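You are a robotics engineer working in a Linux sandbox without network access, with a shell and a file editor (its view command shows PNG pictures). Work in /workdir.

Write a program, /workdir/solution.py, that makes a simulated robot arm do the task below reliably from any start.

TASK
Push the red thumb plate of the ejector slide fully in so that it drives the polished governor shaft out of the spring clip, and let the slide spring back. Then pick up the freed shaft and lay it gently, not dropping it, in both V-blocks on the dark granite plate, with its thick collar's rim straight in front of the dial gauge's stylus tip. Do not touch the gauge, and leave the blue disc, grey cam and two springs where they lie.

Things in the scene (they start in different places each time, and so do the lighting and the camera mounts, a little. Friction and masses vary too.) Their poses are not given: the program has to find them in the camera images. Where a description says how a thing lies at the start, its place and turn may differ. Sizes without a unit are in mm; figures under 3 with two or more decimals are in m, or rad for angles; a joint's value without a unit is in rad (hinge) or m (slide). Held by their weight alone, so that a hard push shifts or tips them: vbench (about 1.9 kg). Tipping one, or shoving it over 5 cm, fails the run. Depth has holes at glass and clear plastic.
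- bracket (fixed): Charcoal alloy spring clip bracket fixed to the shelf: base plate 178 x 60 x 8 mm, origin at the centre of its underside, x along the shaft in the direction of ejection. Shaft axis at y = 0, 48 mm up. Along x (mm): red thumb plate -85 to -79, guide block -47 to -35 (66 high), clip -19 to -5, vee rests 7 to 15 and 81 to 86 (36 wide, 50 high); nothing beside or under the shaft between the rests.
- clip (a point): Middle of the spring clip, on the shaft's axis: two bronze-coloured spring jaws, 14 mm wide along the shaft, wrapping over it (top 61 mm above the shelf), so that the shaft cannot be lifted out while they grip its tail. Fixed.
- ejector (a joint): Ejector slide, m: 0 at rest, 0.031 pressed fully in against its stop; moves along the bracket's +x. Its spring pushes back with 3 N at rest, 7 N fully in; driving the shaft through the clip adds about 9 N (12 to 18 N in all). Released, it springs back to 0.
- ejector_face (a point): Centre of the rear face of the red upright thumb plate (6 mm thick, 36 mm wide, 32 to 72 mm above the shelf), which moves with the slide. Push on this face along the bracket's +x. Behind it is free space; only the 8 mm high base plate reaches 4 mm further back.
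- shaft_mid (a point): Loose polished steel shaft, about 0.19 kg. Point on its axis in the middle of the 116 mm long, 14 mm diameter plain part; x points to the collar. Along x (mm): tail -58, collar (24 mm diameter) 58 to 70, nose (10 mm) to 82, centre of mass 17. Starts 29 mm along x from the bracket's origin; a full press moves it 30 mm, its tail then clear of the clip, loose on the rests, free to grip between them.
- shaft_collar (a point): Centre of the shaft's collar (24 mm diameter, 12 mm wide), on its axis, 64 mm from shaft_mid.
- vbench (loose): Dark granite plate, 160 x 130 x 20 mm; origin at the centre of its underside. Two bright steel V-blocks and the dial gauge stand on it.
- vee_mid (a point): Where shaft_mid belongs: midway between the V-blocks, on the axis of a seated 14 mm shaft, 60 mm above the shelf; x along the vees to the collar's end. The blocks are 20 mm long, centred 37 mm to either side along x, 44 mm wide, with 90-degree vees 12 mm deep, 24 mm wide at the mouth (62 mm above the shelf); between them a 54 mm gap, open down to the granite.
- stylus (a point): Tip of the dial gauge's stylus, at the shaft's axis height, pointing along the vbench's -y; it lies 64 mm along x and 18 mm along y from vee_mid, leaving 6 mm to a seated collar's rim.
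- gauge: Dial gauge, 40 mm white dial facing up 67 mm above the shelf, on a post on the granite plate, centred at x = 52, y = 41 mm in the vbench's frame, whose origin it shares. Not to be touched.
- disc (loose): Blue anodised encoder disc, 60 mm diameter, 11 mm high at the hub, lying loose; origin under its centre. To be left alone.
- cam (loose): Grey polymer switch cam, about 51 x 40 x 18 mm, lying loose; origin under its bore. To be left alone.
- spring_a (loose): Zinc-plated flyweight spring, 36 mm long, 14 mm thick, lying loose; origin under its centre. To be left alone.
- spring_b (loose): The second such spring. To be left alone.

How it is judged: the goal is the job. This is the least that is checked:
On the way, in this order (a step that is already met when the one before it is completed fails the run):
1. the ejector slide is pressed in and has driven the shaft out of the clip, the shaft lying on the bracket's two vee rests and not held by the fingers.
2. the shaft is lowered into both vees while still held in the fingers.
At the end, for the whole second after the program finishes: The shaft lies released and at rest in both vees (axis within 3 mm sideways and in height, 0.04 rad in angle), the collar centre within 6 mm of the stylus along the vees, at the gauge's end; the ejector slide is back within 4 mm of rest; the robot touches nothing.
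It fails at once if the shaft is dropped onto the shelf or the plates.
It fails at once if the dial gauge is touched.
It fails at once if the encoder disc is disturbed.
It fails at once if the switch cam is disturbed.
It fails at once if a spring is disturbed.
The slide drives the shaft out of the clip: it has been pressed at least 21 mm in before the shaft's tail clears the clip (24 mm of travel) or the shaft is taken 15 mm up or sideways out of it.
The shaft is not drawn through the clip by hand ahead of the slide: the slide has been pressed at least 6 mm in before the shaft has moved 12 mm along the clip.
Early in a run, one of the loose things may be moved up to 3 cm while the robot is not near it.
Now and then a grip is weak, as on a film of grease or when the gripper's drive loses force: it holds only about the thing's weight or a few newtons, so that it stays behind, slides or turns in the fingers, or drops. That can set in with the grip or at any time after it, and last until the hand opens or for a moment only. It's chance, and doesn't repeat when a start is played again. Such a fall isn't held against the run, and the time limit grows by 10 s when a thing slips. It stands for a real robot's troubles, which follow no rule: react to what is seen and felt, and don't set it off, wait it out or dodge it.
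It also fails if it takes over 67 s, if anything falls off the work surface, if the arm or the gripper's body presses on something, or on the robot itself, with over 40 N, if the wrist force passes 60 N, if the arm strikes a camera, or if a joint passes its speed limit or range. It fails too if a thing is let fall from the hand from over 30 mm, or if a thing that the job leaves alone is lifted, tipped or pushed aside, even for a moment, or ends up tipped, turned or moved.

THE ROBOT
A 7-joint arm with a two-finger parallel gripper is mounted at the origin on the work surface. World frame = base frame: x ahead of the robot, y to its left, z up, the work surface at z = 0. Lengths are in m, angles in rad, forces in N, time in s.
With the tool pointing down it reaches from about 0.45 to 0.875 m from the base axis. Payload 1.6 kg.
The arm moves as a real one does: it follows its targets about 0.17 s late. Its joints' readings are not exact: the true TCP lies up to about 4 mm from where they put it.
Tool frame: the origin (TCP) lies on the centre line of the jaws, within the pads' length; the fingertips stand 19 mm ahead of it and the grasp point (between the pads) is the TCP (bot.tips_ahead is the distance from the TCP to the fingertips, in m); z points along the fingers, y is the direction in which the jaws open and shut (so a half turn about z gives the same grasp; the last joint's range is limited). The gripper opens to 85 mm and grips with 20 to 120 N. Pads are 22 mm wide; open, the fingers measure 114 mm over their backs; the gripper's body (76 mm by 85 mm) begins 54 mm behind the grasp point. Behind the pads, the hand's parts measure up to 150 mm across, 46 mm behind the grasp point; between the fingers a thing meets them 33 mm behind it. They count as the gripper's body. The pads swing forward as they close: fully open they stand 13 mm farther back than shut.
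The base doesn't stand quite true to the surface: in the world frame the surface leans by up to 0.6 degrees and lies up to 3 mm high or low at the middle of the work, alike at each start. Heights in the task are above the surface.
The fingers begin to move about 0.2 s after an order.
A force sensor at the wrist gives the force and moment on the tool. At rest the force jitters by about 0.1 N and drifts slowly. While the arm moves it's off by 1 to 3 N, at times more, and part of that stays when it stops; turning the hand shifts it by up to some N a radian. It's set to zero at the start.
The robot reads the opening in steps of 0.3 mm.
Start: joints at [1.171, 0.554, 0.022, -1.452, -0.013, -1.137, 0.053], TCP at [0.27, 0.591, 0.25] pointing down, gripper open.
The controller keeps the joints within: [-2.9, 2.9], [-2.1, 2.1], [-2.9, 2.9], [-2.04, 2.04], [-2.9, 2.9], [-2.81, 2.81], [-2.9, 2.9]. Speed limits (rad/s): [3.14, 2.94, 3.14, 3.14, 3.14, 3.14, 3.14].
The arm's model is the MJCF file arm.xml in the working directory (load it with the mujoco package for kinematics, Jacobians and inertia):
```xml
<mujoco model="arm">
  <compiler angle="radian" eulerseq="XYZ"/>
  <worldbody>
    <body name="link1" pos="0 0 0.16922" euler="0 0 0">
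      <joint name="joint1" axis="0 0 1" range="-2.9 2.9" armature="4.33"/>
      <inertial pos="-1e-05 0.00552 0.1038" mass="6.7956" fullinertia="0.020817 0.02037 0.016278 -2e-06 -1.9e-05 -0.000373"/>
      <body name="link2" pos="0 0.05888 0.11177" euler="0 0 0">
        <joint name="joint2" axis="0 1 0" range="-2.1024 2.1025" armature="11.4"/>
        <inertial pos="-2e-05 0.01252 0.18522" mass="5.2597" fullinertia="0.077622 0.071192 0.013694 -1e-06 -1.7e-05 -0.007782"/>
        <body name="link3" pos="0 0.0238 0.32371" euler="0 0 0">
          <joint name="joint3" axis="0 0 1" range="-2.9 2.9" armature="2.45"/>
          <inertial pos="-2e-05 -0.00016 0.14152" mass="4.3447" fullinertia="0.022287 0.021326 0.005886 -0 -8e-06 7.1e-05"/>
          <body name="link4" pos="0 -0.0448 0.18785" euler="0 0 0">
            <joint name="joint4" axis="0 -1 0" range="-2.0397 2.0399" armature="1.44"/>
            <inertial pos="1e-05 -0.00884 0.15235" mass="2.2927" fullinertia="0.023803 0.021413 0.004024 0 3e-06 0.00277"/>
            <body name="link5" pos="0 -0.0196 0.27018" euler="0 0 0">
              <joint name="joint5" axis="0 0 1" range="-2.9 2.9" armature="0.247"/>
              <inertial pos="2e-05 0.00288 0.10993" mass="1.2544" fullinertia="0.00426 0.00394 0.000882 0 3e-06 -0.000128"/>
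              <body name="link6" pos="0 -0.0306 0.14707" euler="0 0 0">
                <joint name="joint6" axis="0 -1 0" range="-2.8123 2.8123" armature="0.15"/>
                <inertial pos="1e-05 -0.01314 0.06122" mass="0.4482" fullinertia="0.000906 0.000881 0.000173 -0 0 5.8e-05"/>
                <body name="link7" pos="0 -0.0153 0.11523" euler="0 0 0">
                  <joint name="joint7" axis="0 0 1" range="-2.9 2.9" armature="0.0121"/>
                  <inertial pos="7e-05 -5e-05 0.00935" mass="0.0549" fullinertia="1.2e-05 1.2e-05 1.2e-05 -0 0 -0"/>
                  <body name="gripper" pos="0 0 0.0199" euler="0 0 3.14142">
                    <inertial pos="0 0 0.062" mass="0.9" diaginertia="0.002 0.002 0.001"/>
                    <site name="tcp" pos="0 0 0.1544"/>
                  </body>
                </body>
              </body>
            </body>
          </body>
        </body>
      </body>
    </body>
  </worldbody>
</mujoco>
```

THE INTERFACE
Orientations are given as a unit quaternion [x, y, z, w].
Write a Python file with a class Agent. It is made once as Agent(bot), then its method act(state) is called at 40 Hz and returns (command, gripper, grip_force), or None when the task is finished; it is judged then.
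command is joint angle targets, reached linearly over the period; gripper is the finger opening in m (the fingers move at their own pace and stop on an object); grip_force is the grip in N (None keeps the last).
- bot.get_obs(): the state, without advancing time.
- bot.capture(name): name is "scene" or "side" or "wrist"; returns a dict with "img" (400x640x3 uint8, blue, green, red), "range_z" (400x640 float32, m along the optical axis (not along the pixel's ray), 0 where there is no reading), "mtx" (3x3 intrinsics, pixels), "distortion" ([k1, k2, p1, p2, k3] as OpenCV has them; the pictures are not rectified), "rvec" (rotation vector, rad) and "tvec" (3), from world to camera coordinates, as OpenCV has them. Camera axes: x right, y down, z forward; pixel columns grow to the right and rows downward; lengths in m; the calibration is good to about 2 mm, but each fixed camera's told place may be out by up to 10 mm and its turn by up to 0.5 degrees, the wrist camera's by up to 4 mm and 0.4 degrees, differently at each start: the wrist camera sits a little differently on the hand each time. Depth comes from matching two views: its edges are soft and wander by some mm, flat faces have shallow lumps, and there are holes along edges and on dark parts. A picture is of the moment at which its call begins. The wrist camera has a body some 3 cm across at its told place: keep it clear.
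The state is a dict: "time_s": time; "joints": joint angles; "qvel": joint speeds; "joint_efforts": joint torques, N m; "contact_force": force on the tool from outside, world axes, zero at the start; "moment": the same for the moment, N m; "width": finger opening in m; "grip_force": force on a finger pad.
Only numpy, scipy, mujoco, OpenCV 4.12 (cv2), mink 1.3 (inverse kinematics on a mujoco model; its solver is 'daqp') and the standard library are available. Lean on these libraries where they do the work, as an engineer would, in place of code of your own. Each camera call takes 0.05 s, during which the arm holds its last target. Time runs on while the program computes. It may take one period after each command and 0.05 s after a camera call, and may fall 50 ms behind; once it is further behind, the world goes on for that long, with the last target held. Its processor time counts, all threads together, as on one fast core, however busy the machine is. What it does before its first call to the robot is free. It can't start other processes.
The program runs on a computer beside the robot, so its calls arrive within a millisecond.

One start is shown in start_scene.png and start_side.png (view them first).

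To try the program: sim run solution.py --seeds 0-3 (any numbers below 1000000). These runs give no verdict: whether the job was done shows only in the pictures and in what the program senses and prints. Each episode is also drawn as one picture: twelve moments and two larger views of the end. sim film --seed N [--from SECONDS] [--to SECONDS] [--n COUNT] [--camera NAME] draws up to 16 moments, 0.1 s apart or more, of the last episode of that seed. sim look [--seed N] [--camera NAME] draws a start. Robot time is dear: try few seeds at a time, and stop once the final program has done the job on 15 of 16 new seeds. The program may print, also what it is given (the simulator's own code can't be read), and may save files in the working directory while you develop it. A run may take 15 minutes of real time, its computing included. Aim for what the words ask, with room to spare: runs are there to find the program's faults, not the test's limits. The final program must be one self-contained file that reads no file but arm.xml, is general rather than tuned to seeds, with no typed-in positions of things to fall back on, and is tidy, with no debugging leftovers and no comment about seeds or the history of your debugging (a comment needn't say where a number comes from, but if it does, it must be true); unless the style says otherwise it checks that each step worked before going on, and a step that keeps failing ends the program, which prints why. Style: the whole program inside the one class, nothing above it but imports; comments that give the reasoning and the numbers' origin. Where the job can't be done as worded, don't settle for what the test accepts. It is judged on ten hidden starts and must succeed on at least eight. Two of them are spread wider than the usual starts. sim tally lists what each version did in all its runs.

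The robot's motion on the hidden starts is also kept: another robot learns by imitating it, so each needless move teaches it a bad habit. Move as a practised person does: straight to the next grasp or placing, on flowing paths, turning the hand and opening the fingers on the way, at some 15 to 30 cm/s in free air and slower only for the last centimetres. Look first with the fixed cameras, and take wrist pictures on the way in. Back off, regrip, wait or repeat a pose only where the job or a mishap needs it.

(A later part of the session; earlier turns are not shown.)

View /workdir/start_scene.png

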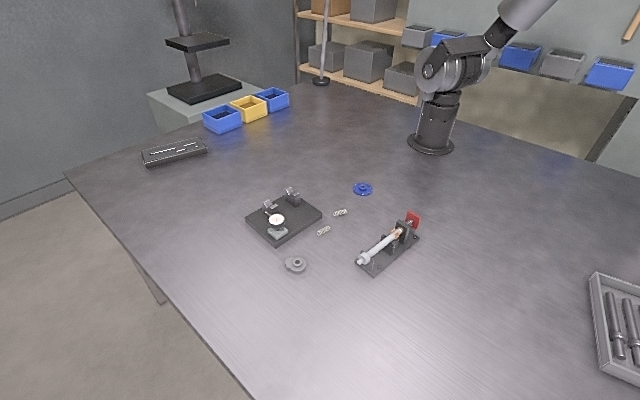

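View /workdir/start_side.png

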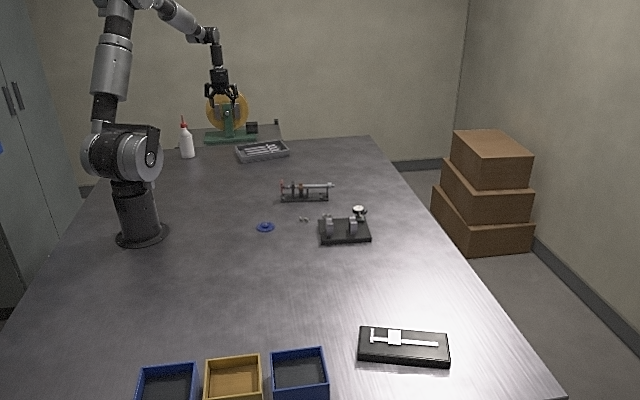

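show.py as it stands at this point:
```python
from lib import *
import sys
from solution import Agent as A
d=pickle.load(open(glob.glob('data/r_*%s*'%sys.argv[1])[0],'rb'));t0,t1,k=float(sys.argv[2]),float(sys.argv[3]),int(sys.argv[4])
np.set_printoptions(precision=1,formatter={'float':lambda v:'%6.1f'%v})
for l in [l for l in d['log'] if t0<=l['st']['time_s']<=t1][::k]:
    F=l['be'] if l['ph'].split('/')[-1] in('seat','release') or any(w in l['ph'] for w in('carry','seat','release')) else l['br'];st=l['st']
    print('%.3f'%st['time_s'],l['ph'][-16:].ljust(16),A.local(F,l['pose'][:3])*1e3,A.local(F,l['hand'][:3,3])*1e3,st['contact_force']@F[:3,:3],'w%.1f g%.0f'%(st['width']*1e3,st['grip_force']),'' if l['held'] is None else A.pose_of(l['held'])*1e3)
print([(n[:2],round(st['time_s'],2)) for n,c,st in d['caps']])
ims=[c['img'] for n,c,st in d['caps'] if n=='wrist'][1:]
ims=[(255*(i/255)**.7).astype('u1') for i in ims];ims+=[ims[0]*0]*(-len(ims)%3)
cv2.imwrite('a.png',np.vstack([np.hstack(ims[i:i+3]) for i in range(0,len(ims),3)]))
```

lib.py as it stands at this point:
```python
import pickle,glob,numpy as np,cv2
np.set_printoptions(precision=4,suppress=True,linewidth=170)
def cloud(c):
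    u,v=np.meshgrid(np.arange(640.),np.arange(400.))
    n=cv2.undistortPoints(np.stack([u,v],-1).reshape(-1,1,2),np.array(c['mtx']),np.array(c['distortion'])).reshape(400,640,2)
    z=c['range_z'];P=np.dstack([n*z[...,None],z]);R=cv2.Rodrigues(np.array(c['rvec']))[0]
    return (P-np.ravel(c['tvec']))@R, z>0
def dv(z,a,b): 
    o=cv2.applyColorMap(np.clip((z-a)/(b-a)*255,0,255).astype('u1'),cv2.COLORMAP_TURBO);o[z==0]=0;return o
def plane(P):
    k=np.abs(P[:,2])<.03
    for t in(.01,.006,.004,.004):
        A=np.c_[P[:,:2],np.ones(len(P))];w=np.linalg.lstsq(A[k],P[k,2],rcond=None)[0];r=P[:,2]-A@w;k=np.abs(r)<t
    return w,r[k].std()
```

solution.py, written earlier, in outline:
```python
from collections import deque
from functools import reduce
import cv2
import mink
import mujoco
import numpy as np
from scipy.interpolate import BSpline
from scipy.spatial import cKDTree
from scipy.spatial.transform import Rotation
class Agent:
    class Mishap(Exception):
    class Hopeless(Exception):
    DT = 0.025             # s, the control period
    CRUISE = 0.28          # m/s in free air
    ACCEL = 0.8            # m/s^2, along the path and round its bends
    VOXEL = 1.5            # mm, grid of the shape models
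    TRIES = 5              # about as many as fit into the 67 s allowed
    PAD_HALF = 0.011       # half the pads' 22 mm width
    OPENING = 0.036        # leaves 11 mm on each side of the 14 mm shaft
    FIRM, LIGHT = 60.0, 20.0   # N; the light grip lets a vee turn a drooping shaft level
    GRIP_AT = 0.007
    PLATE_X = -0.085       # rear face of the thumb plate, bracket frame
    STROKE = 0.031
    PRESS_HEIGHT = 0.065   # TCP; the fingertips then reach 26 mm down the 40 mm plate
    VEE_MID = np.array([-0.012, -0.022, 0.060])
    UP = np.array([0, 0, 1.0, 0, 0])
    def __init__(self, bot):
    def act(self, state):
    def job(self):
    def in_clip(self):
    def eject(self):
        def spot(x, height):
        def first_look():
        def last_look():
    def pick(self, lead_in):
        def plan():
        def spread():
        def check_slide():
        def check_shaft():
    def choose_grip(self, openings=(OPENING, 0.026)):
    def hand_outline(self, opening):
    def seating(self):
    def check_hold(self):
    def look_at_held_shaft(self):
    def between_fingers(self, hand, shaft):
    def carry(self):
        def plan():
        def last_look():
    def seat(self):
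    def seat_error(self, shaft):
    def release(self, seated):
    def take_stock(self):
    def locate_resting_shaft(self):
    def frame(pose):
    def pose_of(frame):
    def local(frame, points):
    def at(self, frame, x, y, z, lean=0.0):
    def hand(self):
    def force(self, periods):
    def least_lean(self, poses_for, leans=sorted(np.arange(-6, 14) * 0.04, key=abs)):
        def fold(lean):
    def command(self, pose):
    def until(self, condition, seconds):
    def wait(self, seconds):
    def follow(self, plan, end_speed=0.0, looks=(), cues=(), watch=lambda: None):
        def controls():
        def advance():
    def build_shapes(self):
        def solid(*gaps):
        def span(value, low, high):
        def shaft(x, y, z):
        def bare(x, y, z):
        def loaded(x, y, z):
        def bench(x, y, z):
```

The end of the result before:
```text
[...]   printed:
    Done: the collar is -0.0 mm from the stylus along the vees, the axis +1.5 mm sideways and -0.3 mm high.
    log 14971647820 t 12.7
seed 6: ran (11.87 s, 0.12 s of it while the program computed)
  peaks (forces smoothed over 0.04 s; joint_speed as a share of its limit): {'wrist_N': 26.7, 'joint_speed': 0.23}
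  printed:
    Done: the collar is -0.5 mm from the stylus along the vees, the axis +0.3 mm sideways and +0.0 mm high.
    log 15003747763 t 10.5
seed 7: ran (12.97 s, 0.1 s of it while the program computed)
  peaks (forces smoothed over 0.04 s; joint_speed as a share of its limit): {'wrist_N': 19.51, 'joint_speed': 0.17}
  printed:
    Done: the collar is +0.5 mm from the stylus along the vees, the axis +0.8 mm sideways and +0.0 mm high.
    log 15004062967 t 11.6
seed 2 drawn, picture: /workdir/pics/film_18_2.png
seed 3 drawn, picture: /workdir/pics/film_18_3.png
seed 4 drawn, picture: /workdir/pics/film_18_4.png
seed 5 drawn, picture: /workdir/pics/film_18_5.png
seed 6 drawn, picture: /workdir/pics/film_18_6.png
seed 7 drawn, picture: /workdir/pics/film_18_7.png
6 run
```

```bash
cd /workdir; python3 show.py 3747763 2.2 20 3; cat > summ.py <<'E'
from lib import *
import sys
from solution import Agent as A
for f in sorted(glob.glob('data/r_*'))[-int(sys.argv[1]):]:
    L=pickle.load(open(f,'rb'))['log'];o=f[-10:-4]
    e=[l for l in L if l['ph']=='eject'];br=e[0]['br'];x=np.array([A.local(br,l['hand'][:3,3])[0] for l in e]);F=np.array([(e[0]['st']['contact_force']-l['st']['contact_force'])@br[:3,0] for l in e])
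    k=(x>-.09)&(x<-.075)
    p=[l for l in L if l['ph'].startswith('pick')];w=[l for l in p if 'until' in l['ph']][0];s=[l for l in L if l['ph']=='seat'];c=[l for l in L if l['ph'].startswith('carry')]
    r=[l for l in L if l['ph'].startswith('release')]
    fz=lambda ls:max(l['st']['contact_force'][2] for l in ls)
    print(o,'br',A.pose_of(br)[[0,1,3]].round(2),'be',A.pose_of(L[-1]['be'])[[0,1,3]].round(2),'lean %.2f %.2f'%(e[0]['pose'][4],w['pose'][4]),'touch %.1f stop %.1f clip %.0f end %.0f'%(x[np.argmax(F>3)]*1e3,x[-1]*1e3,F[k].max(),F[-1]),'shaft',(A.local(w['br'],w['sh'][:3,3])*1e3).round(1),'held',(A.pose_of(s[-1]['held'])*1e3).round(0) if s else '','seat %.1f'%(fz(s+r)-s[0]['st']['contact_force'][2]) if s else '','gmin %.0f'%min(l['st']['grip_force'] for l in c[3:]))
E
python3 summ.py 6
```

View /workdir/a.png

```text
2.200 eject/follow     [-118.5   -0.1  101.0] [-117.1    2.6  140.6] [   1.3   -2.7   -0.6] w0.0 g0 
2.275 eject/follow     [-117.8   -0.0   87.9] [-117.2    1.2  125.8] [   2.2   -2.4    0.4] w0.0 g0 
2.350 eject/follow     [-115.6    0.0   77.2] [-117.6    0.5  110.2] [   1.2   -2.0    0.0] w0.0 g0 
2.425 eject/follow     [-111.5    0.1   69.5] [-117.4    0.1   96.0] [   1.8   -2.4   -0.3] w0.0 g0 
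2.500 eject/follow     [-106.1    0.1   65.8] [-115.9   -0.0   84.2] [   2.2   -3.2    0.3] w0.0 g0 
2.575 eject/follow     [-101.5    0.0   65.0] [-113.4   -0.8   74.7] [   1.9   -2.7    0.1] w0.0 g0 
2.650 eject            [ -98.5    0.0   65.0] [-109.0   -1.1   68.9] [   1.6   -2.7    0.3] w0.0 g0 
2.725 eject            [ -94.8    0.0   65.0] [-104.2   -0.8   66.3] [   1.9   -2.4   -0.6] w0.0 g0 
2.800 eject            [ -91.0   -0.0   65.0] [ -99.7   -0.3   65.8] [   1.6   -2.8   -0.2] w0.0 g0 
2.875 eject            [ -87.3   -0.0   65.0] [ -95.9   -0.1   66.0] [  -1.4   -1.2    0.7] w0.0 g2 
2.950 eject            [ -83.5   -0.0   65.0] [ -93.5   -0.1   65.9] [  -5.6   -2.0    6.2] w0.0 g3 
3.025 eject            [ -79.8    0.0   65.0] [ -90.2   -0.0   65.9] [  -6.0   -1.9    5.7] w0.0 g4 
3.100 eject            [ -76.0    0.0   65.0] [ -86.6   -0.0   65.9] [  -6.2   -1.3    6.4] w0.0 g4 
3.175 eject            [ -72.3   -0.0   65.0] [ -82.9    0.0   65.9] [  -6.4   -1.0    6.8] w0.0 g4 
3.250 eject            [ -69.4   -0.0   65.0] [ -79.3    0.1   65.9] [  -7.0   -1.1    6.9] w0.0 g4 
3.325 eject            [ -67.2    0.0   65.0] [ -75.8    0.1   65.9] [  -7.4   -1.3    8.1] w0.0 g5 
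3.400 eject            [ -65.6   -0.0   65.0] [ -72.7    0.2   65.9] [  -7.5   -1.3    7.9] w0.0 g4 
3.475 eject            [ -64.1    0.0   65.0] [ -69.9    0.2   65.9] [  -5.2   -2.4    6.9] w0.0 g3 
3.550 eject            [ -62.6    0.0   65.0] [ -67.8    0.2   65.9] [  -5.2   -2.2    6.0] w0.0 g4 
3.625 eject            [ -61.1    0.0   65.0] [ -66.2    0.2   65.9] [  -6.1   -1.8    6.2] w0.0 g4 
3.700 eject            [ -59.6    0.0   65.0] [ -65.3    0.2   65.9] [ -11.0    0.1   10.2] w0.0 g6 
3.775 pick/follow      [ -59.1    0.0   65.0] [ -65.2    0.2   65.9] [ -15.1   -1.1   14.0] w0.0 g8 
3.850 pick/follow      [ -63.6    0.2   65.5] [ -65.2    0.2   65.8] [ -18.9   -1.1   17.4] w0.0 g10 
3.925 pick/follow      [ -72.5    0.4   66.9] [ -65.2    0.2   65.8] [ -18.2   -1.6   18.0] w0.0 g10 
4.000 pick/follow      [ -85.4    0.4   70.0] [ -65.5    0.4   65.7] [  -4.1   -4.1    6.0] w-0.0 g3 
4.075 pick/follow      [ -97.2    0.3   75.1] [ -70.6    0.2   65.9] [  -2.9   -0.5   -2.5] w-0.0 g3 
4.150 pick/follow      [-105.3    0.2   82.2] [ -81.2   -0.5   67.4] [  -1.2   -2.0   -4.5] w0.0 g2 
4.225 pick/follow      [-109.4    0.1   91.4] [ -92.3   -0.6   72.0] [  -0.7   -2.8   -2.4] w0.0 g1 
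4.300 pick/follow      [-109.4    0.1  102.5] [ -99.7    0.3   79.8] [   0.8   -2.0    0.0] w0.0 g0 
4.375 pick/follow      [-105.1    0.4  112.2] [-104.4    1.0   89.5] [   1.5   -1.3   -0.2] w2.6 g0 
4.450 pick/follow      [ -95.2    1.3  121.2] [-106.5    0.8   99.5] [   1.0   -1.5   -0.4] w13.4 g0 
4.525 pick/follow      [ -79.1    2.6  128.7] [-105.0    1.2  109.2] [   0.1   -3.2    0.5] w24.6 g0 
4.600 pick/follow      [ -58.9    4.1  134.0] [ -97.6    2.6  118.5] [   0.2   -3.0    0.6] w35.2 g0 
4.675 pick/follow      [ -38.2    5.0  137.3] [ -84.3    4.2  127.3] [   0.7   -2.5    1.1] w36.0 g0 
4.750 pick/follow      [ -17.3    5.3  138.9] [ -66.6    5.9  134.3] [   1.2   -2.8    1.2] w36.0 g0 
4.825 pick/follow      [  15.9    4.4  137.6] [ -46.2    6.8  138.4] [   1.9   -1.7    0.3] w36.0 g0 
4.950 pick/follow      [  31.8    3.6  134.5] [ -11.8    6.9  140.9] [   1.6   -1.7    0.3] w36.0 g0 
5.025 pick/follow      [  44.8    2.6  129.0] [   6.3    6.1  140.1] [   1.9   -1.5    1.0] w36.0 g0 
5.100 pick/follow      [  54.3    1.7  120.8] [  23.4    5.5  137.7] [   3.2   -3.2    0.1] w36.0 g0 
5.175 pick/follow      [  62.6    0.7  103.4] [  37.8    4.5  133.0] [   2.4   -2.6    0.2] w36.0 g0 
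5.300 pick/follow      [  66.0    1.6   85.1] [  54.6    2.4  118.7] [   2.2   -2.2   -0.3] w36.0 g0 
5.375 pick/follow      [  66.9    2.1   73.7] [  60.5    1.6  106.5] [   3.0   -2.3   -0.0] w36.0 g0 
5.450 pick/follow      [  67.1    2.3   64.5] [  63.8    1.7   92.8] [   2.6   -2.5    0.3] w36.0 g0 
5.525 pick/follow      [  67.2    2.4   57.4] [  65.2    1.8   79.7] [   2.0   -2.2    0.7] w36.0 g0 
5.600 pick/follow      [  67.2    2.4   52.4] [  65.9    2.0   69.1] [   1.6   -2.5    0.1] w36.0 g0 
5.675 pick/follow      [  67.2    2.4   49.5] [  66.8    2.5   61.4] [   2.0   -1.8    0.6] w36.0 g0 
5.750 pick/follow      [  67.2    2.4   48.4] [  67.5    2.8   56.1] [   0.9   -2.1    0.2] w36.0 g0 
5.825 pick/until       [  67.2    2.4   48.1] [  67.6    2.7   52.4] [   1.2   -2.7   -0.2] w36.0 g0 
5.900 pick/until       [  67.2    2.4   48.1] [  67.5    2.6   50.3] [   1.9   -2.2   -0.3] w36.0 g0 
5.975 pick/until       [  67.2    2.4   48.1] [  67.6    2.5   49.5] [   1.7   -2.1   -0.1] w36.0 g0 
6.050 pick/until       [  67.2    2.4   48.1] [  67.6    2.5   49.3] [   1.6   -2.2    0.0] w33.5 g0 
6.125 pick/until       [  67.2    2.4   48.1] [  67.6    2.4   49.1] [   1.6   -2.3   -0.2] w22.6 g0 
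6.200 carry/follow     [  26.6  428.5   50.8] [  27.0  428.1   51.1] [  -0.3   -6.4    7.6] w12.0 g57 [  -7.4    0.4   -0.9    0.4    0.7]
6.275 carry/follow     [  26.6  428.5   55.3] [  27.1  428.0   51.1] [   1.9   -3.7    6.0] w12.0 g58 [  -7.4    0.4   -0.9    0.4    0.7]
6.350 carry/follow     [  26.7  428.5   64.3] [  27.1  428.0   51.2] [   2.7   -3.0    2.6] w12.0 g58 [  -7.4    0.4   -0.9    0.4    0.7]
6.425 carry/follow     [  27.0  427.9   77.8] [  26.2  427.5   52.7] [   1.7   -1.8   -2.5] w12.0 g58 [  -7.4    0.4   -0.9    0.4    0.7]
6.500 carry/follow     [  27.9  425.3   93.4] [  25.0  426.7   58.7] [   1.2   -2.4   -3.5] w12.0 g58 [  -7.4    0.4   -0.9    0.4    0.7]
6.575 carry/follow     [  29.6  419.7  106.0] [  25.4  426.7   70.6] [   1.9   -2.5   -3.0] w12.0 g58 [  -7.4    0.4   -0.9    0.4    0.7]
6.650 carry/follow     [  32.5  410.0  116.4] [  27.1  425.7   85.9] [   0.7   -2.0   -2.4] w12.0 g58 [  -7.4    0.4   -0.9    0.4    0.7]
6.725 carry/follow     [  36.6  394.6  125.3] [  29.3  421.8  100.6] [   1.9   -0.2   -1.1] w12.0 g58 [  -7.4    0.4   -0.9    0.4    0.7]
6.800 carry/follow     [  41.3  375.2  131.7] [  32.5  414.1  112.9] [   2.1   -0.8   -0.5] w12.0 g58 [  -7.4    0.4   -0.9    0.4    0.7]
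6.875 carry/follow     [  45.4  355.0  136.0] [  36.3  401.0  122.3] [   2.2   -1.9   -1.0] w12.0 g58 [  -7.4    0.4   -0.9    0.4    0.7]
6.950 carry/follow     [  49.0  334.6  139.0] [  40.2  383.3  129.1] [   1.5   -1.5   -0.4] w12.0 g58 [  -7.4    0.4   -0.9    0.4    0.7]
7.025 carry/follow     [  51.9  313.9  141.3] [  44.4  363.9  134.3] [   1.3   -1.9   -1.3] w12.0 g58 [  -7.4    0.4   -0.9    0.4    0.7]
7.100 carry/follow     [  54.1  293.1  143.1] [  47.8  343.4  138.2] [   1.0   -1.8   -1.0] w12.0 g58 [  -7.4    0.4   -0.9    0.4    0.7]
7.175 carry/follow     [  55.6  272.2  144.5] [  50.9  322.8  141.0] [   2.1   -2.6   -1.1] w12.0 g58 [  -7.4    0.4   -0.9    0.4    0.7]
7.250 carry/follow     [  56.4  251.2  145.5] [  53.4  302.1  143.1] [   1.6   -2.2   -2.5] w12.0 g58 [  -7.4    0.4   -0.9    0.4    0.7]
7.325 carry/follow     [  56.5  230.2  146.3] [  55.2  281.2  144.6] [   1.9   -2.0   -1.2] w12.0 g58 [  -7.4    0.4   -0.9    0.4    0.7]
7.400 carry/follow     [  55.9  209.3  146.8] [  56.3  260.3  145.9] [   2.2   -1.4   -0.7] w12.0 g58 [  -7.4    0.4   -0.9    0.4    0.7]
7.475 carry/follow     [  54.6  188.3  147.0] [  56.7  239.3  146.8] [   3.1   -2.9   -2.2] w12.0 g58 [  -7.4    0.4   -0.9    0.4    0.7]
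7.550 carry/follow     [  52.5  167.4  147.0] [  56.4  218.3  147.4] [   1.4   -2.9   -2.2] w12.0 g58 [  -7.4    0.4   -0.9    0.4    0.7]
7.625 carry/follow     [  49.7  146.6  146.7] [  55.4  197.4  147.8] [   2.7   -2.3   -2.5] w12.0 g58 [  -7.4    0.4   -0.9    0.4    0.7]
7.700 carry/follow     [  28.6  108.9  143.5] [  35.4  171.4  145.1] [   2.3   -1.6   -0.8] w12.0 g58 [  -8.2    0.6   -0.3   -4.8    9.2]
7.825 carry/follow     [  28.8   91.0  143.3] [  31.1  136.4  144.8] [   1.0   -2.0   -2.0] w12.0 g58 [  -8.2    0.6   -0.3   -4.8    9.2]
7.900 carry/follow     [  26.5   71.9  142.1] [  29.8  117.7  144.9] [   1.6   -2.9   -1.1] w12.0 g58 [  -8.2    0.6   -0.3   -4.8    9.2]
7.975 carry/follow     [  22.3   52.2  140.0] [  29.2   99.1  144.6] [   1.9   -2.9   -1.7] w12.0 g58 [  -8.2    0.6   -0.3   -4.8    9.2]
8.050 carry/follow     [  15.1   26.9  135.5] [  27.4   80.0  143.4] [   2.4   -2.5   -2.2] w12.0 g58 [  -8.2    0.6   -0.3   -4.8    9.2]
8.175 carry/follow     [   7.2    6.1  128.5] [  19.3   47.4  139.3] [   2.4   -3.9   -1.3] w12.0 g58 [  -8.3    0.7   -0.3   -6.3   10.8]
8.250 carry/follow     [   3.0   -6.2  121.4] [  14.8   29.8  136.3] [   2.6   -2.1   -3.3] w12.0 g58 [  -8.3    0.7   -0.3   -6.3   10.8]
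8.325 carry/follow     [  -0.3  -14.7  112.2] [  10.2   13.4  131.9] [   1.5   -3.1   -1.0] w12.0 g58 [  -8.3    0.7   -0.3   -6.3   10.8]
8.400 carry/follow     [  -2.4  -19.8  100.3] [   6.0   -0.4  126.4] [   1.4   -2.8   -1.4] w12.0 g58 [  -8.3    0.7   -0.3   -6.3   10.8]
8.525 carry/follow     [  -3.7  -21.9   82.5] [   0.5  -15.0  110.7] [   1.3   -3.0   -1.4] w12.0 g58 [  -8.3    0.5   -0.4   -3.8    8.5]
8.600 carry/follow     [  -3.7  -22.3   74.8] [  -1.9  -19.4   99.5] [   0.7   -2.7   -1.6] w12.0 g58 [  -8.3    0.5   -0.4   -3.8    8.5]
8.675 carry/follow     [  -3.7  -22.4   69.1] [  -2.9  -21.3   88.8] [   2.2   -3.0   -2.0] w12.0 g58 [  -8.3    0.5   -0.4   -3.8    8.5]
8.750 carry/follow     [  -3.7  -22.5   65.5] [  -3.5  -21.8   79.3] [   1.5   -2.6   -1.6] w12.0 g58 [  -8.3    0.5   -0.4   -3.8    8.5]
8.825 carry/follow     [  -3.7  -22.5   63.8] [  -3.8  -21.9   72.2] [   1.7   -2.4   -2.2] w12.0 g58 [  -8.3    0.5   -0.4   -3.8    8.5]
8.900 seat             [  -3.7  -22.5   63.2] [  -3.9  -21.9   67.5] [   1.7   -2.8   -2.1] w12.0 g58 [  -8.3    0.5   -0.4   -3.8    8.5]
8.975 seat             [  -3.7  -22.5   62.6] [  -3.8  -21.9   65.1] [   1.8   -1.9   -2.1] w12.0 g58 [  -8.3    0.5   -0.4   -3.8    8.5]
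9.050 seat             [  -3.7  -22.5   62.0] [  -3.5  -21.9   64.1] [   1.9   -2.3   -1.7] w12.0 g58 [  -8.3    0.5   -0.4   -3.8    8.5]
9.125 seat             [  -3.7  -22.5   61.5] [  -3.3  -22.0   63.6] [   2.0   -2.3   -1.8] w12.0 g58 [  -8.3    0.5   -0.4   -3.8    8.5]
9.200 seat             [  -3.7  -22.5   61.0] [  -3.3  -22.0   63.0] [   1.7   -2.7   -1.7] w12.0 g58 [  -8.3    0.5   -0.4   -3.8    8.5]
9.275 seat             [  -3.7  -22.5   60.5] [  -3.3  -22.2   62.4] [   2.1   -2.9   -1.7] w12.0 g58 [  -8.3    0.5   -0.4   -3.8    8.5]
9.350 seat             [  -3.7  -22.5   59.9] [  -3.4  -22.2   61.7] [   2.3   -1.9   -0.9] w12.0 g59 [  -8.3    0.5   -0.4   -3.8    8.5]
9.425 seat             [  -3.7  -22.5   59.4] [  -3.4  -22.2   61.1] [   2.0   -2.1    2.8] w12.0 g59 [  -8.3    0.5   -0.4   -3.8    8.5]
9.550 release/until    [  -4.6  -21.8   59.2] [  -4.2  -21.5   60.5] [   0.3   -1.3   11.3] w12.0 g60 
9.625 release/until    [  -4.6  -21.8   59.2] [  -4.2  -21.5   60.5] [   0.2   -1.1   12.0] w12.0 g60 
9.700 release/until    [  -4.6  -21.8   59.2] [  -4.2  -21.5   60.5] [   0.0   -1.2   11.9] w12.0 g60 
9.775 release/follow   [  -4.6  -21.8   60.7] [  -3.9  -21.5   60.0] [   2.2   -2.5    0.2] w21.4 g0 
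9.850 release/follow   [  -4.6  -21.8   66.7] [  -4.3  -21.6   59.5] [   1.7   -2.5   -0.1] w32.6 g0 
9.925 release/follow   [  -4.5  -21.7   77.2] [  -4.8  -21.6   59.9] [   1.4   -2.3   -0.2] w36.0 g0 
10.000 release/follow   [  -4.5  -21.7   90.7] [  -6.5  -21.6   63.2] [   1.3   -2.1   -1.3] w36.0 g0 
10.075 release/follow   [  -4.4  -21.7  102.4] [  -6.6  -21.5   71.7] [   1.3   -1.9    0.1] w36.0 g0 
10.150 release/follow   [  -4.4  -21.7  111.9] [  -5.4  -21.6   84.2] [   2.4   -2.5    0.7] w36.0 g0 
10.225 release/follow   [  -4.3  -21.6  119.2] [  -4.2  -21.6   97.3] [   1.5   -2.9    1.1] w36.0 g0 
10.300 release/follow   [  -4.3  -21.6  124.5] [  -3.6  -21.6  108.3] [   2.1   -2.8    0.5] w36.0 g0 
10.375 release/follow   [  -4.3  -21.6  127.6] [  -3.6  -21.6  116.5] [   1.4   -2.5    0.2] w36.0 g0 
10.450 release/follow   [  -4.3  -21.6  128.9] [  -3.8  -21.5  122.2] [   1.7   -2.0    0.2] w36.0 g0 
10.525                  [  35.7 -442.7  132.2] [  36.0 -442.7  128.7] [   1.8   -2.1    0.2] w36.0 g0 
[('wr', 0.0), ('sc', 0.0), ('wr', 1.57), ('wr', 2.05), ('wr', 4.83), ('wr', 5.2), ('wr', 7.7), ('wr', 8.07), ('wr', 8.45), ('wr', 9.45), ('wr', 10.53)]
622834 br [ 0.54  0.2  -0.33] be [ 0.57 -0.08 -0.41] lean 0.19 0.04 touch -95.9 stop -65.9 clip 7 end 11 shaft [59.1  3.4 47.8] held [ -8.   1.  -1.  -7. -32.] seat 12.6 gmin 58
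647820 br [ 0.45 -0.26 -0.19] be [ 0.51  0.14 -0.41] lean 0.43 0.03 touch -99.6 stop -68.5 clip 9 end 13 shaft [57.8  1.1 47.8] held [-7.  0. -3. -6. 44.] seat 17.0 gmin 12
663156 br [ 0.59  0.13 -0.35] be [ 0.55 -0.3  -0.29] lean 0.08 -0.00 touch -94.9 stop -65.1 clip 8 end 12 shaft [59.4  2.3 48. ] held [ -8.   1.  -3.   0. 105.] seat 11.8 gmin 14
663228 br [ 0.58 -0.16  0.07] be [ 0.62  0.2  -0.31] lean 0.12 -0.00 touch -96.1 stop -65.2 clip 10 end 12 shaft [57.1  3.3 47.7] held [-6.  1. -1. -8. 10.] seat 11.6 gmin 58
747763 br [ 0.57  0.29 -0.11] be [ 0.56 -0.13 -0.16] lean -0.00 0.00 touch -95.1 stop -65.2 clip 9 end 15 shaft [60.2  2.4 48.1] held [-8.  1. -0. -4.  8.] seat 14.1 gmin 58
062967 br [ 0.57 -0.14 -0.22] be [0.54 0.15 0.29] lean 0.20 -0.00 touch -96.0 stop -65.8 clip 9 end 12 shaft [59.8  1.8 48.2] held [-8.  0. -2.  2. 50.] seat 13.4 gmin 13
```

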